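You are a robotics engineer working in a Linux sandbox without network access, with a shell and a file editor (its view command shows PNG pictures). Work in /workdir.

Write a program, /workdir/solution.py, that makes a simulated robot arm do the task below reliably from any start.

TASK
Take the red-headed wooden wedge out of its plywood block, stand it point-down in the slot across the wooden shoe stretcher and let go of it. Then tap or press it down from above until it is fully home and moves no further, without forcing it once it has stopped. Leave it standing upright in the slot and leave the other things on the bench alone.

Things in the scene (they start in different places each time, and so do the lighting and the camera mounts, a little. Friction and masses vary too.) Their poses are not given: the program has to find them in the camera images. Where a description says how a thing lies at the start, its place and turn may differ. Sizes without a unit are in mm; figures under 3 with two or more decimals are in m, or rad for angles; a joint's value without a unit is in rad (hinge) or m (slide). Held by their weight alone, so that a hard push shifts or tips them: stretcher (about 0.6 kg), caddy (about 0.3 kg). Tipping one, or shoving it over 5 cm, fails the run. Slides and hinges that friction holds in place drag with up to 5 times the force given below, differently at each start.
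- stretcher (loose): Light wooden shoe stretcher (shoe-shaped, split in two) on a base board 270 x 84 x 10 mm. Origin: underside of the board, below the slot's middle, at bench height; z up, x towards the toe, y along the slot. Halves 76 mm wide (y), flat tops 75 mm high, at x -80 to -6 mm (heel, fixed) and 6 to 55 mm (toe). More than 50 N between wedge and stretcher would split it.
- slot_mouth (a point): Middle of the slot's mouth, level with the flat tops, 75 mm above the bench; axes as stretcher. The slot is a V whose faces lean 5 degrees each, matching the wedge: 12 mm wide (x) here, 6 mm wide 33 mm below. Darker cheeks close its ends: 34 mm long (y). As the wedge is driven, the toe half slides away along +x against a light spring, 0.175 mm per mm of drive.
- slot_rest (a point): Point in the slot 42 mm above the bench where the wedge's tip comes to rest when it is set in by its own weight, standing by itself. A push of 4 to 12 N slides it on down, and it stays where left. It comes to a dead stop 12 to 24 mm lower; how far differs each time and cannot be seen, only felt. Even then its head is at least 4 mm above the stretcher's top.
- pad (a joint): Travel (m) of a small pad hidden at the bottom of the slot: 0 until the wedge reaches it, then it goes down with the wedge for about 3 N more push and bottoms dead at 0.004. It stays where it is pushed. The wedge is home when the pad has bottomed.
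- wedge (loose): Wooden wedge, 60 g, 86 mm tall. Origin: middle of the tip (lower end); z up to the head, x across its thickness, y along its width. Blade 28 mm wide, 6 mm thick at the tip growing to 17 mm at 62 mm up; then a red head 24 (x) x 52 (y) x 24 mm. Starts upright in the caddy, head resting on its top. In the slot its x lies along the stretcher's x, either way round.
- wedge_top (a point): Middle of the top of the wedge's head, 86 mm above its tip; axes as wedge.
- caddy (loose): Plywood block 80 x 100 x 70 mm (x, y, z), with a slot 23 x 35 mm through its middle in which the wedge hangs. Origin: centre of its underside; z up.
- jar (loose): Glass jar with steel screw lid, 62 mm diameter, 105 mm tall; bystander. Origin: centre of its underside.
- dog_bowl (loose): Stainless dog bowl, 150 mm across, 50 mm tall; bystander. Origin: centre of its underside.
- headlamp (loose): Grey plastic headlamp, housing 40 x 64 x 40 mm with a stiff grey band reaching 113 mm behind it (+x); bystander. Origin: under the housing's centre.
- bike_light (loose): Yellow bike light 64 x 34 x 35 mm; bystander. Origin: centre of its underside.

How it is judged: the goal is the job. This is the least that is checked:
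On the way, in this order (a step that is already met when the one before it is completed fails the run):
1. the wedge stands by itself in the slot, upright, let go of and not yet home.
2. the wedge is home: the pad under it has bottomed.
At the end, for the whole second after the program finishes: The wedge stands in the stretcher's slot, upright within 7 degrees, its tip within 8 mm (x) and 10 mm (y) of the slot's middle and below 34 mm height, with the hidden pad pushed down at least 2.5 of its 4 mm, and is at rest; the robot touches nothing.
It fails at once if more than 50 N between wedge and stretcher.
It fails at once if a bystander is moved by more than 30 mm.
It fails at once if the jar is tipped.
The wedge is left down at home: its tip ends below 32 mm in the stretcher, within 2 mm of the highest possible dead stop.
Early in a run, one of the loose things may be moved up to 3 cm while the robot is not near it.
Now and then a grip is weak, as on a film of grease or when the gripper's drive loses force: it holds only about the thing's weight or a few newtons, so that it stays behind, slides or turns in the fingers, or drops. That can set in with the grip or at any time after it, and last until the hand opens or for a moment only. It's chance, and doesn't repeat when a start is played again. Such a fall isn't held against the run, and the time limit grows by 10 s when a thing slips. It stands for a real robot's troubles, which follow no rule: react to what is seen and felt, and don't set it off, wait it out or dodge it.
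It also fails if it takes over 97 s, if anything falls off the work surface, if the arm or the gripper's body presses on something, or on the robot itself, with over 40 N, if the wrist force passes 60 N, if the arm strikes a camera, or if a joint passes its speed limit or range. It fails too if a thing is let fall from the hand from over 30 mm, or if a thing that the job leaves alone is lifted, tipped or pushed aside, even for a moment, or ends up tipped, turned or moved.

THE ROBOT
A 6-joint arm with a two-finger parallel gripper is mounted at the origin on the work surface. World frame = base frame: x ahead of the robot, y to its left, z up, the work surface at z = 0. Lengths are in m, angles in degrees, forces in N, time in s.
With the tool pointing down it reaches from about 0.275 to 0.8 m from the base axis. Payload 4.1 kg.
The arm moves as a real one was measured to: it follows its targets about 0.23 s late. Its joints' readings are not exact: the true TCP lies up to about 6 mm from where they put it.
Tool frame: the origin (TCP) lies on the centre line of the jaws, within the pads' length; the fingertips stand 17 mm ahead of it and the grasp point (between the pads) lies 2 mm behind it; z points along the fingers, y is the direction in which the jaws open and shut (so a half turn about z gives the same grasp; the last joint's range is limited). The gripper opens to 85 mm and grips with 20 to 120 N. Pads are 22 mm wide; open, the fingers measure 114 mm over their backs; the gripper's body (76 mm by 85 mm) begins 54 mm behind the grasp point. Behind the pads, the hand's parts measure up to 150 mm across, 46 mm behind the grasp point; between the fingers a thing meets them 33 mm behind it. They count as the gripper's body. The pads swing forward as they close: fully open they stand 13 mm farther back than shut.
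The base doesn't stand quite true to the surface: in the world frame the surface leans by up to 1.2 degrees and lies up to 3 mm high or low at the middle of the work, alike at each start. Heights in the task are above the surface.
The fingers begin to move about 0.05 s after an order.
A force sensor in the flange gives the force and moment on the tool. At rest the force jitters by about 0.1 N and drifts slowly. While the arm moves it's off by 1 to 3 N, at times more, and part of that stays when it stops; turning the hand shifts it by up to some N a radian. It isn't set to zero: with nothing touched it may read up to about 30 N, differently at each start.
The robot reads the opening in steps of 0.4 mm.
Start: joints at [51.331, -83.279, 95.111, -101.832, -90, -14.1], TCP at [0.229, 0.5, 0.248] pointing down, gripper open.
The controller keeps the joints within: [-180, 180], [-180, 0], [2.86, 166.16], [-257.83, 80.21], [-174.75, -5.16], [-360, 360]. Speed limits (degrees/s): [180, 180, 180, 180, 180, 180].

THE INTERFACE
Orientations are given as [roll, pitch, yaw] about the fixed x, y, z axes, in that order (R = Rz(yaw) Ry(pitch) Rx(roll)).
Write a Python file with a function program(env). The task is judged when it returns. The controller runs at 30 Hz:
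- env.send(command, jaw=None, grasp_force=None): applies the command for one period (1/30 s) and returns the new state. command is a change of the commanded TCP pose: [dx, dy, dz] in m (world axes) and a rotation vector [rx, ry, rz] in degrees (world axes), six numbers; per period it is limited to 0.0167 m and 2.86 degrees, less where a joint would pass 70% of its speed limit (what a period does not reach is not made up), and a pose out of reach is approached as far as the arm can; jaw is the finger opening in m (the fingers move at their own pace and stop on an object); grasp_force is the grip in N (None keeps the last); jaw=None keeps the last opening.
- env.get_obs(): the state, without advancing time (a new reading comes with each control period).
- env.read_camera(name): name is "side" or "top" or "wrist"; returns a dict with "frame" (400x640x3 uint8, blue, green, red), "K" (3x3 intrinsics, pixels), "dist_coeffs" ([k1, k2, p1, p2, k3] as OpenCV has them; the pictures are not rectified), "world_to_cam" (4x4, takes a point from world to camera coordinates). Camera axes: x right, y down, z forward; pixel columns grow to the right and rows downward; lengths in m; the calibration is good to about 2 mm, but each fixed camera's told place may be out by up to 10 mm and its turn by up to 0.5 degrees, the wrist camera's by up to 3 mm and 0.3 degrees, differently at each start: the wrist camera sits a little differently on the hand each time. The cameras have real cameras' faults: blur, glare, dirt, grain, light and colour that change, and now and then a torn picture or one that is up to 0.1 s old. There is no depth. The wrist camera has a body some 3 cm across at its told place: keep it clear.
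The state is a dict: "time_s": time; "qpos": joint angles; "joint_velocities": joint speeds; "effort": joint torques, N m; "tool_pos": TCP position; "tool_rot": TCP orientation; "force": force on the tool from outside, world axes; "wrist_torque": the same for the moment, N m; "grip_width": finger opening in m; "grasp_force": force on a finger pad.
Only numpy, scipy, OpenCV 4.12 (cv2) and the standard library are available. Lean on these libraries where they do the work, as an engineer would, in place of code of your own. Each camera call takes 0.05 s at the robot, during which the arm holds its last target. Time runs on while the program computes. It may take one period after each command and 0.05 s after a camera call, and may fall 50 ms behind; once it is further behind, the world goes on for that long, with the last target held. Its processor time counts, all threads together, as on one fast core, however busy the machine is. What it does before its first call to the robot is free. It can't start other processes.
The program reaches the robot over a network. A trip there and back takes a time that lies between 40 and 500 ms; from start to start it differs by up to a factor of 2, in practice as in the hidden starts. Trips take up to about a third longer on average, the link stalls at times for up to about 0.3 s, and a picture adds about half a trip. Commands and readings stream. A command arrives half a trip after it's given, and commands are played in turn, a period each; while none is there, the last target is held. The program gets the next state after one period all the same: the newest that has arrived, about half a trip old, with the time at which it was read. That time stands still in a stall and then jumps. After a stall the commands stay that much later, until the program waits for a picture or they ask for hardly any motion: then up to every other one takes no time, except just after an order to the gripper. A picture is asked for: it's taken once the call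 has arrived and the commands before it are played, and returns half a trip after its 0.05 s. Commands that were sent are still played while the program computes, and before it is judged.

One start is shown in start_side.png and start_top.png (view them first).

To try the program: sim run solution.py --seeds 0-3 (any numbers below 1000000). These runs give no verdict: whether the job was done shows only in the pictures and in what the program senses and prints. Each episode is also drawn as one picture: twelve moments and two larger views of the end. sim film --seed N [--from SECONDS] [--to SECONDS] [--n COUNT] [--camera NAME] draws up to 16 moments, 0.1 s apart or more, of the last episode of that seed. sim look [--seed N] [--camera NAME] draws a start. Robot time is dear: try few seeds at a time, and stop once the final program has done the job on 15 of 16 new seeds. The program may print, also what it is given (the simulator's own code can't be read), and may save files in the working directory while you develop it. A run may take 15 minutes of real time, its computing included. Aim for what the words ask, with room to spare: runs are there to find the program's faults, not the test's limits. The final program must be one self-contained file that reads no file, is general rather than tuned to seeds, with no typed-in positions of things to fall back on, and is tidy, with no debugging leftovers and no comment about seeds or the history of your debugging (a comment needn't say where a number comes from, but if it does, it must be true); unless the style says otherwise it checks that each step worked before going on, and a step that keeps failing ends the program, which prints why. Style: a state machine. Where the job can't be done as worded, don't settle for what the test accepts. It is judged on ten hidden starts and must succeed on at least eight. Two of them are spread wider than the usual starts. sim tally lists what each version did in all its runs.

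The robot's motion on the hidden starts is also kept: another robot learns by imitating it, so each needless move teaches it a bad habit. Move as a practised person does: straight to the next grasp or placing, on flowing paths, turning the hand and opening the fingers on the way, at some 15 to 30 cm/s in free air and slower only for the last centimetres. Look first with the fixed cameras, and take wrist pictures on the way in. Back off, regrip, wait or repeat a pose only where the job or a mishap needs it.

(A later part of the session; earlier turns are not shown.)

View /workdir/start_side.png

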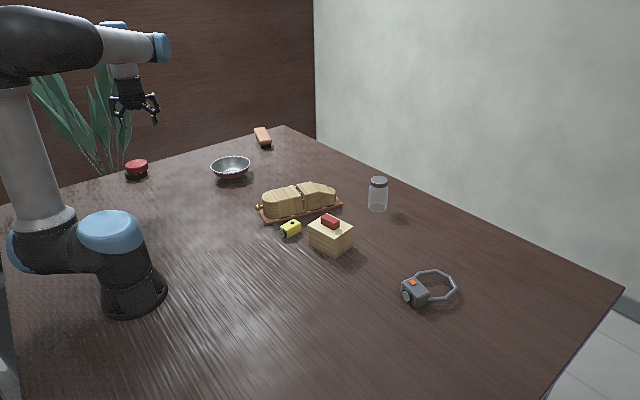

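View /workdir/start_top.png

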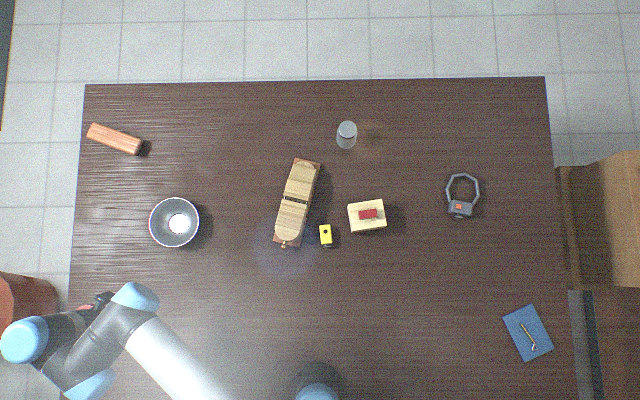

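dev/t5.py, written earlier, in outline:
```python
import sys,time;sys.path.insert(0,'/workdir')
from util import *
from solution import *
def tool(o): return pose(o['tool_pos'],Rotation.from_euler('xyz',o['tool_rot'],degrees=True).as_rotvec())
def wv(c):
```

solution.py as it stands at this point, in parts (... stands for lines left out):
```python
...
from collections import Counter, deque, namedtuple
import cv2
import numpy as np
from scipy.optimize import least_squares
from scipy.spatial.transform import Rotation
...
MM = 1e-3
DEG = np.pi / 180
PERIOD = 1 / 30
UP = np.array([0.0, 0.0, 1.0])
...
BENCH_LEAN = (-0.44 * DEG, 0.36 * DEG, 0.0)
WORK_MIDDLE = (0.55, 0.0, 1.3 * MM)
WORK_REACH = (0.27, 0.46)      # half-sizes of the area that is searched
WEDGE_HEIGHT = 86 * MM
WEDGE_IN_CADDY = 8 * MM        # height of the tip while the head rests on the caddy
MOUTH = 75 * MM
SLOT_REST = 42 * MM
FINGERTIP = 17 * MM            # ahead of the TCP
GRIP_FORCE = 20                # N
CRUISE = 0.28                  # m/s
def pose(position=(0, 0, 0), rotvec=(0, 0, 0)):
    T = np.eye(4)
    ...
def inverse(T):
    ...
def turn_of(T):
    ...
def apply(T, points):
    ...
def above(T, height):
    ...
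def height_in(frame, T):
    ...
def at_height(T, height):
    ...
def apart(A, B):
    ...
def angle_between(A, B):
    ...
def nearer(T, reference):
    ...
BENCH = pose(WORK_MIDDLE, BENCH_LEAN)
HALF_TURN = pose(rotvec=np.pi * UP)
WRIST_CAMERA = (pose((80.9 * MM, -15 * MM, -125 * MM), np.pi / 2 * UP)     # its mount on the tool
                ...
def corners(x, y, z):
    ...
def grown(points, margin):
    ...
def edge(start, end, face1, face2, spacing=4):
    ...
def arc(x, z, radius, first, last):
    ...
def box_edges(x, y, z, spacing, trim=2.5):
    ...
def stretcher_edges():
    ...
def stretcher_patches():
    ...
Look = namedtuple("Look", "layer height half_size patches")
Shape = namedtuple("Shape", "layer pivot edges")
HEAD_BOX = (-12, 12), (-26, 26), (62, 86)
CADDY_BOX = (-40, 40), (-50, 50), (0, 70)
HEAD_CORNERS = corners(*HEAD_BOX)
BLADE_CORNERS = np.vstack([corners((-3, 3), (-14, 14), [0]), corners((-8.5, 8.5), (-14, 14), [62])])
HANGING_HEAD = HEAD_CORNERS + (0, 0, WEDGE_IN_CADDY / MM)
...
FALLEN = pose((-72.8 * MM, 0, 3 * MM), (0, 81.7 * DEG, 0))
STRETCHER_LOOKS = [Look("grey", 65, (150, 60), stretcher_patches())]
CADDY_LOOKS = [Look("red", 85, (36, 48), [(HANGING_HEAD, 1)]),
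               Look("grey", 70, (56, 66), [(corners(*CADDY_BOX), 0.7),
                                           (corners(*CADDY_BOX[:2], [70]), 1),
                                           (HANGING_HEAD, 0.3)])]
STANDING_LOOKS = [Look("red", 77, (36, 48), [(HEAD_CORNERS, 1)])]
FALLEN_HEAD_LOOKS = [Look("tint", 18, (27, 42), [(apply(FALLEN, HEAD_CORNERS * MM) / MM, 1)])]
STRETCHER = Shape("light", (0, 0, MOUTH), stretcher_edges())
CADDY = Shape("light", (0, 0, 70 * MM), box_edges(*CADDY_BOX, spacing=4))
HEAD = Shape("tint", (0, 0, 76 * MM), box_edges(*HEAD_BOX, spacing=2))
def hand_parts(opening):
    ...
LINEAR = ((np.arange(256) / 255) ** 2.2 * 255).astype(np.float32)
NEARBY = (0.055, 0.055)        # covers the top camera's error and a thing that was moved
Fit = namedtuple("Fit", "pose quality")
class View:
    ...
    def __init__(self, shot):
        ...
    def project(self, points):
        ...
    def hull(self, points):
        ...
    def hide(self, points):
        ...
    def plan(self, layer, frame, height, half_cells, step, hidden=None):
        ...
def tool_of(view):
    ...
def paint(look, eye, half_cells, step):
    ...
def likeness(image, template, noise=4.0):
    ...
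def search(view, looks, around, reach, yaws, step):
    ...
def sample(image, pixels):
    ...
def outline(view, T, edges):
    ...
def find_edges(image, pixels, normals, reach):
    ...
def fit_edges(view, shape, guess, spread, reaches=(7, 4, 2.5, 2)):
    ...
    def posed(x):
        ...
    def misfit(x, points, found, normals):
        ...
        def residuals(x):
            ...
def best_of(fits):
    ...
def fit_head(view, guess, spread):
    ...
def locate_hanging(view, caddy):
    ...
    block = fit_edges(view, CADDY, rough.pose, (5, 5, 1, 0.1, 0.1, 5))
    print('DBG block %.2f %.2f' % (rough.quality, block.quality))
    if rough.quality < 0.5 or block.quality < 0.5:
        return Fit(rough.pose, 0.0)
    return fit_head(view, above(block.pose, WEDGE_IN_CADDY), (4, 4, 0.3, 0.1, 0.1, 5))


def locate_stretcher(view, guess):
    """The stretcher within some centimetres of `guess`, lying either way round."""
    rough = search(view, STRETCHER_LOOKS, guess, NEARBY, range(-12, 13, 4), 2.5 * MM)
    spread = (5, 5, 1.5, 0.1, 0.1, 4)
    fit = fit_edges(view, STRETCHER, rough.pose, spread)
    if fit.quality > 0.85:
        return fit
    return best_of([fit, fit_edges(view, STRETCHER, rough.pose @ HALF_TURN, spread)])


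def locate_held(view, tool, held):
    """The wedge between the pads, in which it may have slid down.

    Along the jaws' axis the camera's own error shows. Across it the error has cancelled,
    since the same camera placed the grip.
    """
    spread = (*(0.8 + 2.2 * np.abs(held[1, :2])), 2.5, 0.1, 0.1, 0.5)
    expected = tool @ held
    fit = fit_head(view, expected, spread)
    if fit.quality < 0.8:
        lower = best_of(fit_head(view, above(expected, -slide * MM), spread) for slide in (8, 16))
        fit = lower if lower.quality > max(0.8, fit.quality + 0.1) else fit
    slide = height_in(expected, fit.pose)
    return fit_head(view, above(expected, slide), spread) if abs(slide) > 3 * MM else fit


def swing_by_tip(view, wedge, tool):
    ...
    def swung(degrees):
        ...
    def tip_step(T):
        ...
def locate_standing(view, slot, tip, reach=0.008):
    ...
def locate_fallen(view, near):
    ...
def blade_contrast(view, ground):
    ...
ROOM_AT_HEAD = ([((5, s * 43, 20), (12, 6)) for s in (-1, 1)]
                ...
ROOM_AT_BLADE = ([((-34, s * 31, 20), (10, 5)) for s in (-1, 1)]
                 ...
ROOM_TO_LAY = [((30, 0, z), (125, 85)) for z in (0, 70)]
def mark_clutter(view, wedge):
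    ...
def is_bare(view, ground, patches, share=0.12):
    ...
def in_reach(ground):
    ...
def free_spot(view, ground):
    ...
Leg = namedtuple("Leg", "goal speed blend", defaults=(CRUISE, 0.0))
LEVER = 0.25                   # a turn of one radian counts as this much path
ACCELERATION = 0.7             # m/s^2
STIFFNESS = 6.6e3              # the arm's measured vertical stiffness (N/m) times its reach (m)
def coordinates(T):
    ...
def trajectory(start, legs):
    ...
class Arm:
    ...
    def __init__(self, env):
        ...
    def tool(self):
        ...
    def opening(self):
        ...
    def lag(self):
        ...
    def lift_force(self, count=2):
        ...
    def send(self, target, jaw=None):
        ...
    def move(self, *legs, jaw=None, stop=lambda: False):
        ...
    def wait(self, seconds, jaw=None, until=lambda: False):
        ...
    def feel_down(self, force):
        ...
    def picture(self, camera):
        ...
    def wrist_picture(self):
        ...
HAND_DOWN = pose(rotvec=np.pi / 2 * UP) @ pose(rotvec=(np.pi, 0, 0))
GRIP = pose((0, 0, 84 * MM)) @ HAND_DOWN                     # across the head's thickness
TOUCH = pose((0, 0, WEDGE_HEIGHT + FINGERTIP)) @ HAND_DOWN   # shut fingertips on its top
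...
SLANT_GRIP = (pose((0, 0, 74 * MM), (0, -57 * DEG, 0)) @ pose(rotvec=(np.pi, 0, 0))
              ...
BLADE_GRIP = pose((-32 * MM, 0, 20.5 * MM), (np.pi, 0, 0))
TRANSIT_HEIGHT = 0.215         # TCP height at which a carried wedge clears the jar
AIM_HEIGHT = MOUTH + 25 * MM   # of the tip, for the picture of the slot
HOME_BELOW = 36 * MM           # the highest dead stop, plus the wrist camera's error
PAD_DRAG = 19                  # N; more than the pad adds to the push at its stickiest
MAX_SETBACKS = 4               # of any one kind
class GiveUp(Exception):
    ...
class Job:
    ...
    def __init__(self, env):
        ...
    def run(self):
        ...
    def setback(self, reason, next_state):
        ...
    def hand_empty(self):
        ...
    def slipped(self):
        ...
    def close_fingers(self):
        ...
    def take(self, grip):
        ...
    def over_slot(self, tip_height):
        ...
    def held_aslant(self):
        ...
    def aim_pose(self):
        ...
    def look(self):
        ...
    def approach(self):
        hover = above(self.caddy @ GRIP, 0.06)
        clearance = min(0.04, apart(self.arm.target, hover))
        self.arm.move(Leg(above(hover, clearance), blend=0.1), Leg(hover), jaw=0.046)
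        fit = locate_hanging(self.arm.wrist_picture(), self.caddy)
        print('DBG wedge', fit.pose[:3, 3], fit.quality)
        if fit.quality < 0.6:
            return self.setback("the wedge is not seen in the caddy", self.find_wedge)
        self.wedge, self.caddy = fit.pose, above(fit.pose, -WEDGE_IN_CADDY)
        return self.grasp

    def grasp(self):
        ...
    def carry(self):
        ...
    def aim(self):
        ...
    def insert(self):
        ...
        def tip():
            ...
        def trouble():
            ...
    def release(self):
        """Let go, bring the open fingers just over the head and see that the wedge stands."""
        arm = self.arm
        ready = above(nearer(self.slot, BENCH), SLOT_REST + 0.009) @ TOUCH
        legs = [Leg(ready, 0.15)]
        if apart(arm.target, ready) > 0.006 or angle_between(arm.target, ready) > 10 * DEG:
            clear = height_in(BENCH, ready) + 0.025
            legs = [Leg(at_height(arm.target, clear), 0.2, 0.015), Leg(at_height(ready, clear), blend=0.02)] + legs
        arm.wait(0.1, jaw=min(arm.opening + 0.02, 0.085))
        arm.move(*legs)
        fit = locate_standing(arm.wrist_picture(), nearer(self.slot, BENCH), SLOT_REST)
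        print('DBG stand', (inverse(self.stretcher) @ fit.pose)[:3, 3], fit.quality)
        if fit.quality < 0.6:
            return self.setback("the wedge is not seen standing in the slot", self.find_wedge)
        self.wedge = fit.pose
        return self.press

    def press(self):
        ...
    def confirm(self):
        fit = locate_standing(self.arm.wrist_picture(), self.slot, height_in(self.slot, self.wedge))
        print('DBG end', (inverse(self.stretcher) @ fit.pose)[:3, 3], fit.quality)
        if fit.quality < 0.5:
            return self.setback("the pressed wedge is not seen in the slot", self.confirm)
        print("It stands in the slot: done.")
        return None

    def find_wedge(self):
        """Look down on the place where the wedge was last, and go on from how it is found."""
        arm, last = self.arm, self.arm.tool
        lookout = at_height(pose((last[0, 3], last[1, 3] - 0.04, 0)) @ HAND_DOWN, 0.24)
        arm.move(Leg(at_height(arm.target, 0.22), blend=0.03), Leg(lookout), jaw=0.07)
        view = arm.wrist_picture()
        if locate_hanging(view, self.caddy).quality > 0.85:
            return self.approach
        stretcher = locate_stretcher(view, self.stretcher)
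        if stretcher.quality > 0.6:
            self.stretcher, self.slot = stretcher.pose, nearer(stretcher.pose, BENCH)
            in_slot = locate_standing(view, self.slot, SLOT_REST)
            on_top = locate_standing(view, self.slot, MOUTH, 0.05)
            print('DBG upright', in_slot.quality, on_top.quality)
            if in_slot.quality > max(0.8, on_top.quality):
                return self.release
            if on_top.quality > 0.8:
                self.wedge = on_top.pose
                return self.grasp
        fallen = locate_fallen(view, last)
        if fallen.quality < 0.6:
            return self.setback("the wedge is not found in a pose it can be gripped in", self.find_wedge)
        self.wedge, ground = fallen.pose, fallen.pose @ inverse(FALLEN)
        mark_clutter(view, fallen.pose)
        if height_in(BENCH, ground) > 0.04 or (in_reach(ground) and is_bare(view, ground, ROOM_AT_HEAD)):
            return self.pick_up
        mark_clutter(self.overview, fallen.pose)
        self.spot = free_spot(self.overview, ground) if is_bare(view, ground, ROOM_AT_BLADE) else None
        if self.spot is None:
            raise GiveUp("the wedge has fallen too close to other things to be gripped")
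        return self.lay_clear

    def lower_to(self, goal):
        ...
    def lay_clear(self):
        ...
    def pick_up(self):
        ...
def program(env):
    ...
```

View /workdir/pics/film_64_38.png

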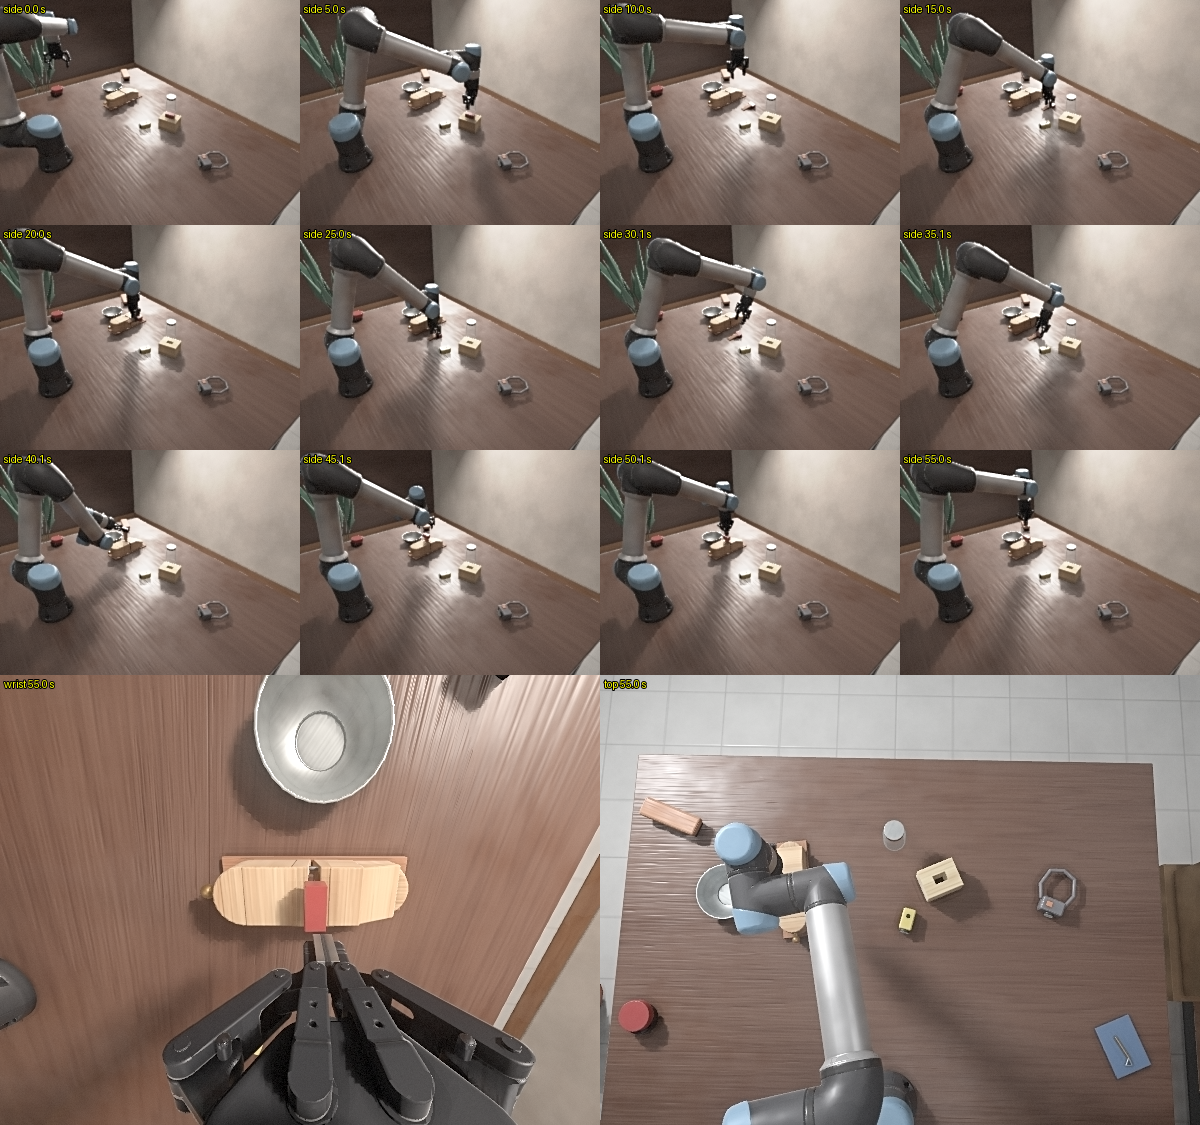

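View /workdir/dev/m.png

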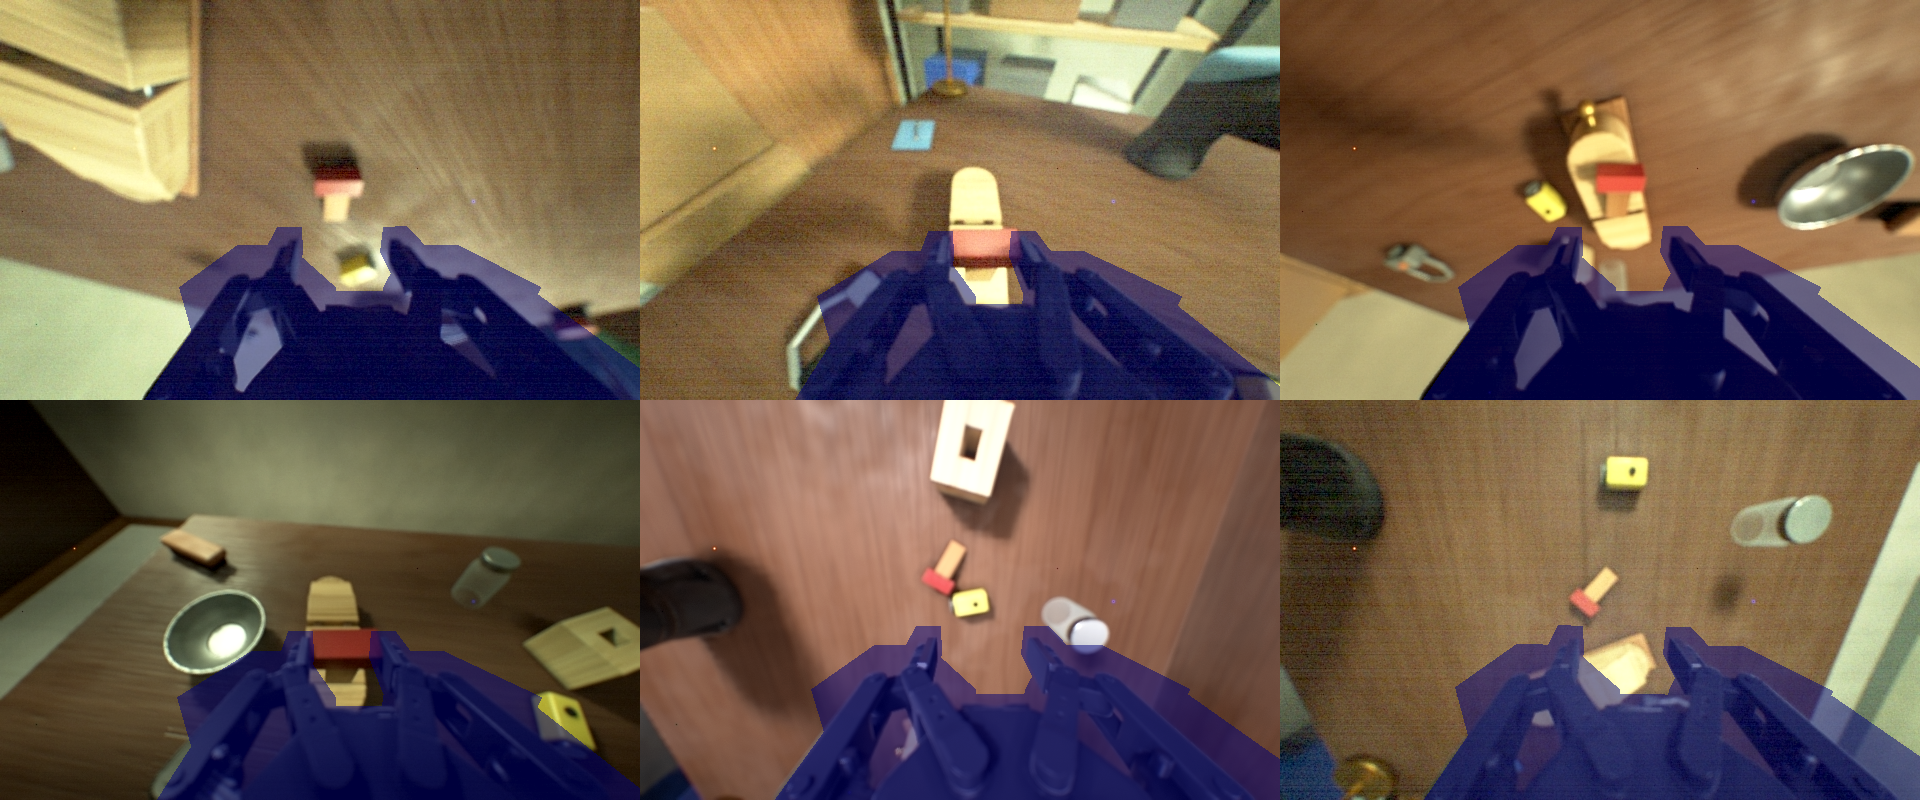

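```bash
cd /workdir/dev; cat > t16.py <<'E'
from t5 import *
log,p=load('r35');top=View(p[0]);S=search(top,STRETCHER_LOOKS,BENCH,WORK_REACH,range(-90,90,6),.005).pose;print(S[:3,3])
for i in (2,4):
    f=locate_stretcher(wv(p[i]),S);print(f.pose[:3,3],f.quality)
v=wv(p[6]);w=locate_held(v,tool_of(v),inverse(SLANT_GRIP));v.hide(apply(w.pose,grown(HEAD_CORNERS,2)));v.hide(apply(w.pose,grown(BLADE_CORNERS,2)))
r=search(v, STRETCHER_LOOKS, S, NEARBY, range(-12, 13, 4), 2.5 * MM);print(r.pose[:3,3],r.quality)
ims=[]
for g in (S,r.pose,f.pose):
    q=fit_edges(v,STRETCHER,g,(5,5,1.5,.1,.1,4));print(q.pose[:3,3],q.quality);ims.append(draw(p[6],v,[(q.pose,STRETCHER)],(270,140,400,320),4))
cv2.imwrite('m.png',np.hstack(ims))
log,p=load('r37');v=wv(p[2]);f=locate_fallen(v,tool_of(v));mark_clutter(v,f.pose);g=f.pose@inverse(FALLEN)
print([v.plan("clutter", g @ pose(np.array(m) * MM), 0, np.array(h) // 2,2 * MM, hidden=1).mean() for m,h in ROOM_AT_BLADE])
E
python3 t16.py
```

View /workdir/dev/m.png

```text
[ 0.39  -0.329  0.005]
[ 0.42  -0.336  0.005] 0.84
[ 0.411 -0.344  0.004] 0.8865979381443299
[ 0.408 -0.339  0.005] 0.6415414
[ 0.399 -0.324  0.005] 0.30612244897959184
[ 0.411 -0.339  0.005] 0.8571428571428571
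[ 0.41  -0.341  0.004] 0.4235294117647059
DBG fallen 0.87516385 96.62441 [0.459 0.03  0.002]
[np.float32(0.0), np.float32(0.0), np.float32(0.0), np.float32(0.20114228)]
```

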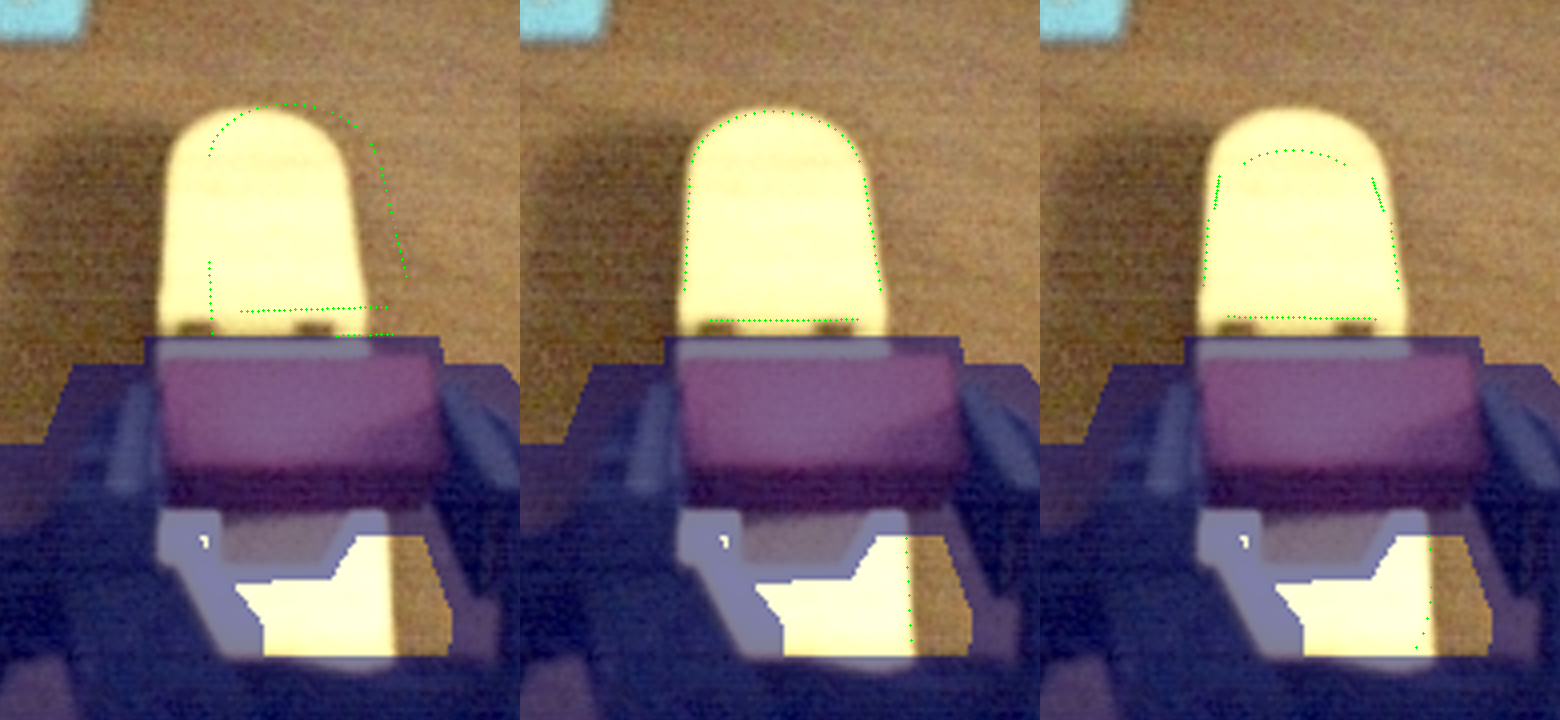

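```bash
cd /workdir; python3 - <<'E'
import re
s=open('solution.py').read()
def rep(a,b,n=1):
    global s
    assert a in s,a
    s=s.replace(a,b,n)
def between(a,b,new):
    global s
    i=s.index(a);j=s.index(b,i) if b else len(s)
    s=s[:i]+new+s[j:]
between('def locate_stretcher','def locate_held','''def locate_stretcher(view, guess):
    """The stretcher within some centimetres of `guess`, turned round if that fits clearly better."""
    def fit_from(start):
        rough = search(view, STRETCHER_LOOKS, start, NEARBY, range(-12, 13, 4), 2.5 * MM)
        return fit_edges(view, STRETCHER, rough.pose, (5, 5, 1.5, 0.1, 0.1, 4))

    fit = fit_from(guess)
    if fit.quality < 0.75:
        turned = fit_from(guess @ HALF_TURN)
        if turned.quality > max(0.75, fit.quality + 0.15):
            return turned
    return fit


''')
rep("if is_bare(view, ground, ROOM_AT_BLADE) else","if is_bare(view, ground, ROOM_AT_BLADE, 0.25) else")
rep('''        if fit.quality < 0.6:
            return self.setback("the fallen wedge''','''        if fit.quality < 0.5:
            return self.setback("the fallen wedge''')
s=re.sub(r"(?m)^ *print\('DBG.*\n","",s)
open('solution.py','w').write(s)
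E
cat solution.py; awk 'length>104' solution.py | wc -l; python3 -m pyflakes solution.py
```

```text
"""Take the wedge from its caddy, stand it in the stretcher's slot and press it home.

The fixed cameras find both things roughly. One wrist picture on the way in to each
gives its exact pose, by fitting the edges of a model. The wedge is then pressed with the
shut fingertips until the wrist feels the dead stop. `Job` is the state machine.

Poses are 4x4 matrices; models are given in mm, everything else is in m and rad.
"""
from collections import Counter, deque, namedtuple

import cv2
import numpy as np
from scipy.optimize import least_squares
from scipy.spatial.transform import Rotation

cv2.setNumThreads(1)

MM = 1e-3
DEG = np.pi / 180
PERIOD = 1 / 30
UP = np.array([0.0, 0.0, 1.0])

# The bench's lean and height in the robot's frame, as measured with the wrist camera.
BENCH_LEAN = (-0.44 * DEG, 0.36 * DEG, 0.0)
WORK_MIDDLE = (0.55, 0.0, 1.3 * MM)
WORK_REACH = (0.27, 0.46)      # half-sizes of the area that is searched

WEDGE_HEIGHT = 86 * MM
WEDGE_IN_CADDY = 8 * MM        # height of the tip while the head rests on the caddy
MOUTH = 75 * MM
SLOT_REST = 42 * MM
FINGERTIP = 17 * MM            # ahead of the TCP
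GRIP_FORCE = 20                # N
CRUISE = 0.28                  # m/s


# ---------------------------------------------------------------- geometry

def pose(position=(0, 0, 0), rotvec=(0, 0, 0)):
    T = np.eye(4)
    T[:3, :3] = Rotation.from_rotvec(np.array(rotvec, float)).as_matrix()
    T[:3, 3] = position
    return T


def inverse(T):
    return np.linalg.inv(T)


def turn_of(T):
    return Rotation.from_matrix(T[:3, :3]).as_rotvec()


def apply(T, points):
    return np.asarray(points) @ T[:3, :3].T + T[:3, 3]


def above(T, height):
    return pose(BENCH[:3, 2] * height) @ T


def height_in(frame, T):
    return (inverse(frame) @ T)[2, 3]


def at_height(T, height):
    return above(T, height - height_in(BENCH, T))


def apart(A, B):
    """Horizontal distance between two poses."""
    return np.linalg.norm(A[:2, 3] - B[:2, 3])


def angle_between(A, B):
    return np.linalg.norm(turn_of(inverse(A) @ B))


def nearer(T, reference):
    """T or T turned half round its z axis, whichever is the smaller turn from `reference`."""
    return min(T, T @ HALF_TURN, key=lambda option: angle_between(option, reference))


BENCH = pose(WORK_MIDDLE, BENCH_LEAN)
HALF_TURN = pose(rotvec=np.pi * UP)
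WRIST_CAMERA = (pose((80.9 * MM, -15 * MM, -125 * MM), np.pi / 2 * UP)     # its mount on the tool
                @ pose(rotvec=(-18.33 * DEG, 0, 0)))


# ---------------------------------------------------------------- models

def corners(x, y, z):
    return np.array([(a, b, c) for a in x for b in y for c in z], float)


def grown(points, margin):
    """The corners of a box-like part moved outwards by `margin` mm, in m."""
    return (points + margin * np.sign(points - points.mean(0))) * MM


def edge(start, end, face1, face2, spacing=4):
    """Samples of a straight edge: point, direction and the normals of its two faces."""
    start, span = np.array(start, float), np.subtract(end, start)
    length = np.linalg.norm(span)
    count = max(2, int(length / spacing))
    return [((start + span * (i + 0.5) / count) * MM, span / length, face1, face2)
            for i in range(count)]


def arc(x, z, radius, first, last):
    """Samples of the top edge of an upright cylinder, between two angles in degrees."""
    angles = np.arange(first, last + 1, 7) * DEG
    normals = np.c_[np.cos(angles), np.sin(angles), 0 * angles]
    return [(((x, 0, z) + radius * n) * MM, np.cross(UP, n), UP, n) for n in normals]


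def box_edges(x, y, z, spacing, trim=2.5):
    spans, axes, samples = np.array([x, y, z], float), np.eye(3), []
    for i, j, k in ((0, 1, 2), (1, 2, 0), (2, 0, 1)):
        for a in (0, 1):
            for b in (0, 1):
                base = axes[j] * spans[j, a] + axes[k] * spans[k, b]
                samples += edge(base + axes[i] * (spans[i, 0] + trim),
                                base + axes[i] * (spans[i, 1] - trim),
                                axes[j] * (2 * a - 1), axes[k] * (2 * b - 1), spacing)
    return np.array(samples)


def stretcher_edges():
    samples = arc(-85, 75, 36.3, 96, 264) + arc(92, 42.5, 36.8, -42, 42)
    for s in (-1, 1):
        side = (0, s, 0)
        for x0, x1 in ((-80, -18), (18, 55)):
            samples += edge((x0, 37.1 * s, 75), (x1, 37.1 * s, 75), UP, side)
            samples += edge((x0, 37.1 * s, 13.5), (x1, 37.1 * s, 13.5), -UP, side)
        samples += edge((62, 35.4 * s, 71.6), (100, 35.4 * s, 53.4), (0.43, 0, 0.9), side)
        samples += edge((6 * s, -28, 75), (6 * s, 28, 75), UP, (-0.05 * s, 0, -1), 2)
    return np.array(samples)


def stretcher_patches():
    heel = np.array([p[0] / MM for p in arc(-85, 75, 37, 89, 271)] + [(-6, -38, 75), (-6, 38, 75)])
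    toe = np.array([p[0] / MM for p in arc(92, 43, 36, -84, 84)] + [(6, -38, 75), (6, 38, 75),
                                                                    (55, -37, 75), (55, 37, 75)])
    solids = [np.vstack([top, top * (1, 1, 0) + (0, 0, 10)]) for top in (heel, toe)]
    return [(solids[0], 0.7), (solids[1], 0.7), (heel, 1), (toe, 1)]


# A look is what a thing shows in one image layer: convex patches painted in order,
# compared with the picture in the plane at the given height over the given half-sizes.
Look = namedtuple("Look", "layer height half_size patches")
Shape = namedtuple("Shape", "layer pivot edges")

HEAD_BOX = (-12, 12), (-26, 26), (62, 86)
CADDY_BOX = (-40, 40), (-50, 50), (0, 70)
HEAD_CORNERS = corners(*HEAD_BOX)
BLADE_CORNERS = np.vstack([corners((-3, 3), (-14, 14), [0]), corners((-8.5, 8.5), (-14, 14), [62])])
HANGING_HEAD = HEAD_CORNERS + (0, 0, WEDGE_IN_CADDY / MM)
# A fallen wedge rests on its head and its tip: its pose in a frame on the surface under its head.
FALLEN = pose((-72.8 * MM, 0, 3 * MM), (0, 81.7 * DEG, 0))

STRETCHER_LOOKS = [Look("grey", 65, (150, 60), stretcher_patches())]
CADDY_LOOKS = [Look("red", 85, (36, 48), [(HANGING_HEAD, 1)]),
               Look("grey", 70, (56, 66), [(corners(*CADDY_BOX), 0.7),
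                                           (corners(*CADDY_BOX[:2], [70]), 1),
                                           (HANGING_HEAD, 0.3)])]
STANDING_LOOKS = [Look("red", 77, (36, 48), [(HEAD_CORNERS, 1)])]
FALLEN_HEAD_LOOKS = [Look("tint", 18, (27, 42), [(apply(FALLEN, HEAD_CORNERS * MM) / MM, 1)])]

STRETCHER = Shape("light", (0, 0, MOUTH), stretcher_edges())
CADDY = Shape("light", (0, 0, 70 * MM), box_edges(*CADDY_BOX, spacing=4))
HEAD = Shape("tint", (0, 0, 76 * MM), box_edges(*HEAD_BOX, spacing=2))


def hand_parts(opening):
    """Point sets in the tool frame whose hulls enclose the fingers, their links and the body."""
    gap = opening / MM / 2
    parts = [corners((-38, 38), (-45, 45), (-110, -82))]
    for s in (-1, 1):
        parts.append(corners((-12, 12), (s * (gap - 2), s * (gap + 17)), (-24, 17)))
        parts.append(np.vstack([corners((-16, 16), (s * (gap + 2), s * (gap + 34)), [-19]),
                                corners((-20, 20), (s * 10, s * 76), [-60])]))
    return [part * MM for part in parts]


# ---------------------------------------------------------------- vision

LINEAR = ((np.arange(256) / 255) ** 2.2 * 255).astype(np.float32)
NEARBY = (0.055, 0.055)        # covers the top camera's error and a thing that was moved
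Fit = namedtuple("Fit", "pose quality")


class View:
    """One picture with its calibration, split into brightness and redness."""

    def __init__(self, shot):
        self.K = np.array(shot["K"], float)
        self.to_camera = np.array(shot["world_to_cam"], float)
        self.eye = inverse(self.to_camera)[:3, 3]
        frame, distortion = np.asarray(shot["frame"]), np.array(shot["dist_coeffs"], float)
        if distortion.any():
            frame = cv2.undistort(frame, self.K, distortion)
        # Blur mixes light linearly, so edges lie true only in linear values.
        b, g, r = cv2.split(cv2.GaussianBlur(cv2.LUT(frame, LINEAR), (0, 0), 0.8))
        light, red = 0.35 * r + 0.55 * g + 0.1 * b, r - 1.7 * g + 0.2 * b
        self.layers = {"light": light, "red": red, "grey": 16 * np.sqrt(light),
                       "tint": 8 * red / np.sqrt(r + g + b + 2)}    # redness that shadows dim less
        self.clear = np.ones(frame.shape[:2], np.uint8)

    def project(self, points):
        p = apply(self.to_camera, points) @ self.K.T
        return p[..., :2] / np.maximum(p[..., 2:], 1e-3)

    def hull(self, points):
        return cv2.convexHull(self.project(points).round().astype(np.int32))

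    def hide(self, points):
        """Leave out what lies behind the convex hull of these points."""
        cv2.fillConvexPoly(self.clear, self.hull(points), 0)

    def plan(self, layer, frame, height, half_cells, step, hidden=None):
        """A layer resampled on a plane of `frame`, rows along its y and columns along its x.

        What is out of sight gets the value `hidden`, or else the mean of the rest.
        """
        nx, ny = half_cells
        grid = np.array([[step, 0, -nx * step], [0, step, -ny * step], [0, 0, height], [0, 0, 1]])
        H = self.K @ (self.to_camera @ frame)[:3] @ grid
        image, clear = (cv2.warpPerspective(source, H, (2 * nx + 1, 2 * ny + 1),
                                            flags=cv2.INTER_LINEAR | cv2.WARP_INVERSE_MAP)
                        for source in (self.layers[layer], self.clear))
        image[clear == 0] = cv2.mean(image, clear)[0] if hidden is None else hidden
        return image


def tool_of(view):
    """Where the tool was when a wrist picture was taken."""
    return inverse(WRIST_CAMERA @ view.to_camera)


def paint(look, eye, half_cells, step):
    """The picture expected of a look in its plane, seen from `eye` in the thing's frame."""
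    fine = 4
    size = 2 * half_cells + 1
    canvas = np.zeros(size[::-1] * fine, np.float32)
    for points, shade in look.patches:
        ray = points * MM - eye
        flat = eye[:2] + ray[:, :2] * (look.height * MM - eye[2]) / ray[:, 2:]
        cells = ((flat / step + size / 2) * fine).astype(np.int32)
        cv2.fillConvexPoly(canvas, cv2.convexHull(cells), shade)
    return cv2.resize(canvas, tuple(size.tolist()), interpolation=cv2.INTER_AREA)


def likeness(image, template, noise=4.0):
    """Normalised correlation, in which contrast below the noise counts for little."""
    template = template - template.mean()
    template /= np.linalg.norm(template) * np.sqrt(template.size) + 1e-9
    rows, columns = template.shape
    inner = np.s_[rows // 2:-(rows // 2), columns // 2:-(columns // 2)]
    variance = cv2.blur(image * image, (columns, rows)) - cv2.blur(image, (columns, rows)) ** 2
    return (cv2.matchTemplate(image, template, cv2.TM_CCORR)
            / np.sqrt(np.maximum(variance[inner], 0) + noise ** 2))


def search(view, looks, around, reach, yaws, step):
    """Best template match within `reach` (x, y) of a pose, turned by one of `yaws` (degrees)."""
    best = Fit(around, -np.inf)
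    for yaw in yaws:
        turn = pose(rotvec=yaw * DEG * UP)
        frame = around @ turn
        eye = apply(inverse(frame), view.eye)
        cells = np.ceil(np.abs(turn[:2, :2]) @ reach / step).astype(int)
        score = 0
        for look in looks:
            half = np.round(np.array(look.half_size) * MM / step).astype(int)
            image = view.plan(look.layer, frame, look.height * MM, cells + half, step)
            score = score + likeness(image, paint(look, eye, half, step)) / len(looks)
        offsets = (np.indices(score.shape)[::-1].transpose(1, 2, 0) - cells) * step
        score[(np.abs(offsets @ turn[:2, :2].T) > reach).any(-1)] = -np.inf
        peak = np.unravel_index(score.argmax(), score.shape)
        if score[peak] > best.quality:
            best = Fit(frame @ pose((*offsets[peak], 0)), score[peak])
    return best


def sample(image, pixels):
    return cv2.remap(image, pixels.astype(np.float32), None, cv2.INTER_LINEAR)


def outline(view, T, edges):
    """The model's points on its silhouette, with their pixels and outward normals."""
    points = apply(T, edges[:, 0])
    direction, face1, face2 = (edges[:, i] @ T[:3, :3].T for i in (1, 2, 3))
    front1, front2 = ((face * (view.eye - points)).sum(1) > 0 for face in (face1, face2))
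    pixels = view.project(points)
    along = view.project(points + MM * direction) - pixels
    normals = along[:, ::-1] * (1, -1) / np.linalg.norm(along, axis=1, keepdims=True)
    outward = view.project(points + MM * (face1 + face2)) - pixels
    normals *= np.sign((outward * normals).sum(1))[:, None]
    keep = (front1 != front2) & (sample(view.clear, pixels[None])[0] > 0)
    return edges[keep, 0], pixels[keep], normals[keep]


def find_edges(image, pixels, normals, reach):
    """Where the image falls most steeply along each normal, and whether it falls at all."""
    offsets = np.arange(-reach - 1, reach + 1.1, 0.5)
    profile = sample(image, pixels[:, None] + offsets[:, None] * normals[:, None])
    fall = profile[:, :-2] - profile[:, 2:]
    before, at, after, offsets = fall[:, :-2], fall[:, 1:-1], fall[:, 2:], offsets[2:-2]
    peaks = np.where((at >= before) & (at > after), at * (1 - 0.5 * (offsets / reach) ** 2), 0)
    best = np.arange(len(pixels)), peaks.argmax(1)
    bend = np.minimum(before[best] - 2 * at[best] + after[best], -1e-6)
    shift = offsets[best[1]] + np.clip(0.25 * (before[best] - after[best]) / bend, -0.5, 0.5)
    strength = peaks[best]
    return pixels + shift[:, None] * normals, strength > max(0.5, 0.15 * np.median(strength))


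def fit_edges(view, shape, guess, spread, reaches=(7, 4, 2.5, 2)):
    """Fit a shape's silhouette to the picture.

    `spread` is how far the guess may be out along (mm) and about (degrees) the shape's
    own axes. The quality is the share of the outline found within a pixel of the fit.
    """
    pivot = pose(shape.pivot)
    scale = np.array(spread) * np.repeat([MM, DEG], 3)

    def posed(x):
        return guess @ pivot @ pose(*np.split(x[:6] * scale, 2)) @ inverse(pivot)

    def misfit(x, points, found, normals):
        swell = x[6]    # overexposure widens bright things by a pixel or so
        return ((found - view.project(apply(posed(x), points))) * normals).sum(1) - swell

    x = np.zeros(7)
    for reach in reaches:
        points, pixels, normals = outline(view, posed(x), shape.edges)
        if len(points) < 20:
            return Fit(guess, 0.0)
        found, seen = find_edges(view.layers[shape.layer], pixels, normals, reach)
        data = points[seen], found[seen], normals[seen]
        soft = 0.25 * reach

        def residuals(x):
            error = misfit(x, *data)
            return np.r_[error / (1 + (error / soft) ** 2) ** 0.25, x]

        x = least_squares(residuals, x, method="lm", max_nfev=40, xtol=1e-3, ftol=1e-3).x
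    x[6] = np.clip(x[6], -1.2, 1.2)     # more than this is a wrong size, not swell
    return Fit(posed(x), np.sum(np.abs(misfit(x, *data)) < 1) / len(points))
< truncated lines 350-592 >
...(self.target, jaw)
            jaw = None
            if until():
                return True
        return False

    def feel_down(self, force):
        """One period of a slow descent that presses with little more than `force` if it is blocked.

        The target leads the measured pose only as far as the arm yields under that force,
        which holds however late the readings come.
        """
        lead = force * np.hypot(*self.target[:2, 3]) / STIFFNESS
        room = lead - (self.tool[2, 3] - self.target[2, 3])
        self.send(above(self.target, -np.clip(room, 0.7 * MM * PERIOD, 10 * MM * PERIOD)))

    def picture(self, camera):
        view = View(self.env.read_camera(camera))
        self.state = self.env.get_obs()
        return view

    def wrist_picture(self):
        """The wrist camera's view from the target pose, without what the hand covers."""
        self.wait(0.27)     # the arm is still catching up with its target
        view = self.picture("wrist")
        for part in hand_parts(self.opening):
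            view.hide(apply(tool_of(view), part))
        return view


# ---------------------------------------------------------------- the job

# Poses of the tool in the wedge's frame.
HAND_DOWN = pose(rotvec=np.pi / 2 * UP) @ pose(rotvec=(np.pi, 0, 0))
GRIP = pose((0, 0, 84 * MM)) @ HAND_DOWN                     # across the head's thickness
TOUCH = pose((0, 0, WEDGE_HEIGHT + FINGERTIP)) @ HAND_DOWN   # shut fingertips on its top
# A fallen wedge is gripped aslant across the head's width, so that the hand can stand it up.
SLANT_GRIP = (pose((0, 0, 74 * MM), (0, -57 * DEG, 0)) @ pose(rotvec=(np.pi, 0, 0))
              @ pose((0, 0, -9 * MM)))
# In a fallen wedge's ground frame: straight down on the blade.
BLADE_GRIP = pose((-32 * MM, 0, 20.5 * MM), (np.pi, 0, 0))

TRANSIT_HEIGHT = 0.215         # TCP height at which a carried wedge clears the jar
AIM_HEIGHT = MOUTH + 25 * MM   # of the tip, for the picture of the slot
HOME_BELOW = 36 * MM           # the highest dead stop, plus the wrist camera's error
PAD_DRAG = 19                  # N; more than the pad adds to the push at its stickiest
MAX_SETBACKS = 4               # of any one kind


class GiveUp(Exception):
    pass


class Job:
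    """Each state is a method that does one step, checks it and returns the next state.

    look -> approach -> grasp -> carry -> aim -> insert -> release -> press -> confirm
    A lost wedge leads to find_wedge, and from there to whichever step fits how it is found.
    """

    def __init__(self, env):
        self.arm = Arm(env)
        self.overview = None    # the top camera's picture of the start
        self.caddy = self.stretcher = self.wedge = None
        self.slot = None        # the stretcher's frame, the way round that the wedge goes in
        self.spot = None        # where to lay a fallen wedge that is hemmed in
        self.held = None        # the wedge in the tool frame
        self.caught = False     # whether it has missed the slot in this grip
        self.setbacks = Counter()

    def run(self):
        state = self.look
        try:
            while state:
                state = state()
        except GiveUp as reason:
            print(f"Giving up: {reason}.")

    def setback(self, reason, next_state):
        self.setbacks[reason] += 1
        if self.setbacks[reason] > MAX_SETBACKS:
            raise GiveUp(reason)
        print(f"At {self.arm.state['time_s']:.1f} s {reason}.")
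        return next_state

    def hand_empty(self):
        return self.arm.opening < 19 * MM

    def slipped(self):
        """Look for a lost wedge in the caddy if that is where the hand lost it, else all around."""
        in_caddy = apart(self.arm.tool, self.caddy) < 0.01
        return self.setback("the wedge slipped out of the fingers",
                            self.approach if in_caddy else self.find_wedge)

    def close_fingers(self):
        """True if they close on something."""
        arm = self.arm
        arm.wait(1.5, jaw=0, until=lambda: arm.state["grasp_force"] > 0.5 or self.hand_empty())
        return not self.hand_empty()

    def take(self, grip):
        if not self.close_fingers():
            return self.setback("the fingers closed on nothing", self.find_wedge)
        self.held, self.caught = inverse(grip), False
        return self.carry

    def over_slot(self, tip_height):
        """The tool's pose that holds the wedge upright with its tip this high at the slot."""
        return above(self.slot, tip_height) @ inverse(self.held)

    def held_aslant(self):
        return angle_between(self.held, inverse(GRIP)) > 60 * DEG

    def aim_pose(self):
        """A slanting hand would hide the slot, so it stops short of it."""
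        return self.over_slot(AIM_HEIGHT) if not self.held_aslant() else (
            self.slot @ pose((-0.09, 0, AIM_HEIGHT)) @ inverse(self.held))

    def look(self):
        view = self.arm.picture("top")
        caddy = search(view, CADDY_LOOKS, BENCH, WORK_REACH, range(-90, 90, 10), 5 * MM)
        stretcher = search(view, STRETCHER_LOOKS, BENCH, WORK_REACH, range(-90, 90, 6), 5 * MM)
        if min(caddy.quality, stretcher.quality) < 0.45:
            return self.setback("the top camera does not show the caddy and the stretcher", self.look)
        self.overview, self.caddy, self.stretcher = view, caddy.pose, stretcher.pose
        return self.approach

    def approach(self):
        hover = above(self.caddy @ GRIP, 0.06)
        clearance = min(0.04, apart(self.arm.target, hover))
        self.arm.move(Leg(above(hover, clearance), blend=0.1), Leg(hover), jaw=0.046)
        fit = locate_hanging(self.arm.wrist_picture(), self.caddy)
        if fit.quality < 0.6:
            return self.setback("the wedge is not seen in the caddy", self.find_wedge)
        self.wedge, self.caddy = fit.pose, above(fit.pose, -WEDGE_IN_CADDY)
        return self.grasp

    def grasp(self):
        grasp = self.wedge @ GRIP
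        self.arm.move(Leg(above(grasp, 0.03), 0.2, 0.02), Leg(above(grasp, 0.006), 0.15),
                      Leg(grasp, 0.04))
        self.arm.wait(0.2)
        self.slot = nearer(self.stretcher, BENCH)
        return self.take(GRIP)

    def carry(self):
        arm, hover = self.arm, self.aim_pose()
        if not arm.move(Leg(at_height(arm.target, TRANSIT_HEIGHT), 0.22, 0.045),
                        Leg(at_height(hover, TRANSIT_HEIGHT), blend=0.06), Leg(hover),
                        stop=self.hand_empty):
            return self.slipped()
        return self.aim

    def aim(self):
        """Find the wedge and the slot in one picture, so that the camera's own error cancels."""
        arm = self.arm
        view = arm.wrist_picture()
        if self.hand_empty():
            return self.slipped()
        tool = tool_of(view)
        wedge = locate_held(view, tool, self.held)
        view.hide(apply(wedge.pose, grown(HEAD_CORNERS, 2)))
        if self.caught:
            wedge = wedge._replace(pose=swing_by_tip(view, wedge.pose, tool))
        view.hide(apply(wedge.pose, grown(BLADE_CORNERS, 2)))
        stretcher = locate_stretcher(view, self.stretcher)
        if wedge.quality < 0.5 or stretcher.quality < 0.6:
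            return self.setback("the wedge and the slot are not seen clearly", self.aim)
        self.held = inverse(tool) @ wedge.pose
        self.stretcher, self.slot = stretcher.pose, nearer(stretcher.pose, self.slot)
        return self.insert

    def insert(self):
        """Feel the tip past the slot's mouth and its cheeks, then lower it to where it rests."""
        arm = self.arm
        free = arm.lift_force(1)

        def tip():
            return height_in(self.slot, arm.tool @ self.held)

        def trouble():
            return arm.lift_force() - free > 8 or self.hand_empty()

        arm.move(Leg(self.over_slot(MOUTH + 0.012), 0.1, 0.006), Leg(self.over_slot(MOUTH + MM), 0.04))
        while tip() > MOUTH - 6 * MM and not trouble():
            arm.feel_down(36)
        if not trouble() and arm.move(Leg(self.over_slot(SLOT_REST + 3.5 * MM), 0.03), stop=trouble):
            arm.wait(1, until=lambda: trouble() or arm.lag < 2 * MM)
        if self.hand_empty():
            return self.slipped()
        if tip() > SLOT_REST + 7 * MM:
            self.caught = True
            arm.move(Leg(above(arm.tool, 0.02), 0.15, 0.01), Leg(self.aim_pose(), 0.15))
            return self.setback("the wedge caught on the slot's mouth", self.aim)
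        return self.release

    def release(self):
        """Let go, bring the open fingers just over the head and see that the wedge stands."""
        arm = self.arm
        ready = above(nearer(self.slot, BENCH), SLOT_REST + 0.009) @ TOUCH
        legs = [Leg(ready, 0.15)]
        if apart(arm.target, ready) > 0.006 or angle_between(arm.target, ready) > 10 * DEG:
            clear = height_in(BENCH, ready) + 0.025
            legs = [Leg(at_height(arm.target, clear), 0.2, 0.015), Leg(at_height(ready, clear), blend=0.02)] + legs
        arm.wait(0.1, jaw=min(arm.opening + 0.02, 0.085))
        arm.move(*legs)
        fit = locate_standing(arm.wrist_picture(), nearer(self.slot, BENCH), SLOT_REST)
        if fit.quality < 0.6:
            return self.setback("the wedge is not seen standing in the slot", self.find_wedge)
        self.wedge = fit.pose
        return self.press

    def press(self):
        """Push with shut fingers until the force rises by more than the pad can account for."""
        arm = self.arm
        free = arm.lift_force(1)
        tip = height_in(self.slot, self.wedge)
        floor = above(self.wedge, -tip) @ TOUCH     # the tool's pose for a tip height of zero
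        arm.move(Leg(above(floor, max(tip, SLOT_REST) - 4 * MM), 0.03), jaw=0)
        felt, push, enough = [], 0, PAD_DRAG
        while push < enough and tip > 10 * MM:
            arm.feel_down(enough + 5)
            tip, push = -height_in(floor, arm.tool), arm.lift_force() - free
            felt.append((tip, push))
            before_pad = [force for height, force in felt if 5 * MM < height - tip < 7 * MM]
            enough = PAD_DRAG + np.clip(np.median(before_pad or [0]), 3, 12)
        arm.move(Leg(above(floor, tip + 0.07), 0.2))
        if push < enough or tip > HOME_BELOW:
            return self.setback("no dead stop was felt at the depth of home", self.release)
        print(f"The wedge stopped dead under {push:.0f} N, its tip {tip / MM:.0f} mm above the bench.")
        self.wedge = above(self.slot, tip)
        return self.confirm

    def confirm(self):
        fit = locate_standing(self.arm.wrist_picture(), self.slot, height_in(self.slot, self.wedge))
        if fit.quality < 0.5:
            return self.setback("the pressed wedge is not seen in the slot", self.confirm)
        print("It stands in the slot: done.")
        return None

    def find_wedge(self):
        """Look down on the place where the wedge was last, and go on from how it is found."""
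        arm, last = self.arm, self.arm.tool
        lookout = at_height(pose((last[0, 3], last[1, 3] - 0.04, 0)) @ HAND_DOWN, 0.24)
        arm.move(Leg(at_height(arm.target, 0.22), blend=0.03), Leg(lookout), jaw=0.07)
        view = arm.wrist_picture()
        if locate_hanging(view, self.caddy).quality > 0.85:
            return self.approach
        stretcher = locate_stretcher(view, self.stretcher)
        if stretcher.quality > 0.6:
            self.stretcher, self.slot = stretcher.pose, nearer(stretcher.pose, BENCH)
            in_slot = locate_standing(view, self.slot, SLOT_REST)
            on_top = locate_standing(view, self.slot, MOUTH, 0.05)
            if in_slot.quality > max(0.8, on_top.quality):
                return self.release
            if on_top.quality > 0.8:
                self.wedge = on_top.pose
                return self.grasp
        fallen = locate_fallen(view, last)
        if fallen.quality < 0.6:
            return self.setback("the wedge is not found in a pose it can be gripped in", self.find_wedge)
        self.wedge, ground = fallen.pose, fallen.pose @ inverse(FALLEN)
        mark_clutter(view, fallen.pose)
        if height_in(BENCH, ground) > 0.04 or (in_reach(ground) and is_bare(view, ground, ROOM_AT_HEAD)):
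            return self.pick_up
        mark_clutter(self.overview, fallen.pose)
        self.spot = free_spot(self.overview, ground) if is_bare(view, ground, ROOM_AT_BLADE, 0.25) else None
        if self.spot is None:
            raise GiveUp("the wedge has fallen too close to other things to be gripped")
        return self.lay_clear

    def lower_to(self, goal):
        """Come down to a pose just over a surface, feeling the last of the way."""
        arm, free = self.arm, self.arm.lift_force(1)
        arm.move(Leg(above(goal, 0.06), 0.12, 0.02), Leg(above(goal, 0.012), 0.05))
        while arm.target[2, 3] > goal[2, 3]:
            arm.feel_down(30)
            if arm.lift_force() - free > 10:
                arm.move(Leg(above(arm.tool, 2 * MM)))
                if arm.target[2, 3] - goal[2, 3] > 8 * MM:
                    raise GiveUp("the hand met something beside the fallen wedge")
                break
        arm.wait(0.3)

    def lay_clear(self):
        """Lift a hemmed-in wedge by its blade and lay it where there is room to grip its head."""
        arm, ground = self.arm, self.wedge @ inverse(FALLEN)
        grasp = nearer(ground @ BLADE_GRIP, arm.target)
        place = above(self.spot @ inverse(ground) @ grasp, 2 * MM)
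        arm.move(Leg(at_height(grasp, 0.2), blend=0.04), Leg(above(grasp, 0.11)), jaw=0.044)
        self.lower_to(grasp)
        if not self.close_fingers():
            return self.setback("the fingers closed on nothing", self.find_wedge)
        if not arm.move(Leg(above(grasp, 0.15), 0.2, 0.03), Leg(above(place, 0.15), blend=0.03),
                        Leg(above(place, 0.1)), stop=self.hand_empty):
            return self.setback("the wedge slipped out of the fingers", self.find_wedge)
        self.lower_to(place)
        arm.wait(0.2, jaw=0.07)
        self.wedge = self.spot @ FALLEN
        return self.pick_up

    def pick_up(self):
        """Grip a fallen wedge's head aslant."""
        arm = self.arm
        hover = above(self.wedge @ SLANT_GRIP, 0.09)
        arm.move(Leg(at_height(arm.target, TRANSIT_HEIGHT), blend=0.06),
                 Leg(at_height(hover, TRANSIT_HEIGHT), blend=0.05), Leg(hover))
        fit = fit_head(arm.wrist_picture(), self.wedge, (2, 5, 5, 3, 0.1, 0.1))
        if fit.quality < 0.5:
            return self.setback("the fallen wedge is not seen from close by", self.find_wedge)
        self.lower_to(fit.pose @ SLANT_GRIP)
        # The slanting hand needs room for the wrist: beyond a near stretcher, before a far one.
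        self.slot = nearer(self.stretcher, HALF_TURN if apart(self.stretcher, pose()) < 0.6 else BENCH)
        return self.take(SLANT_GRIP)


def program(env):
    Job(env).run()
6
```

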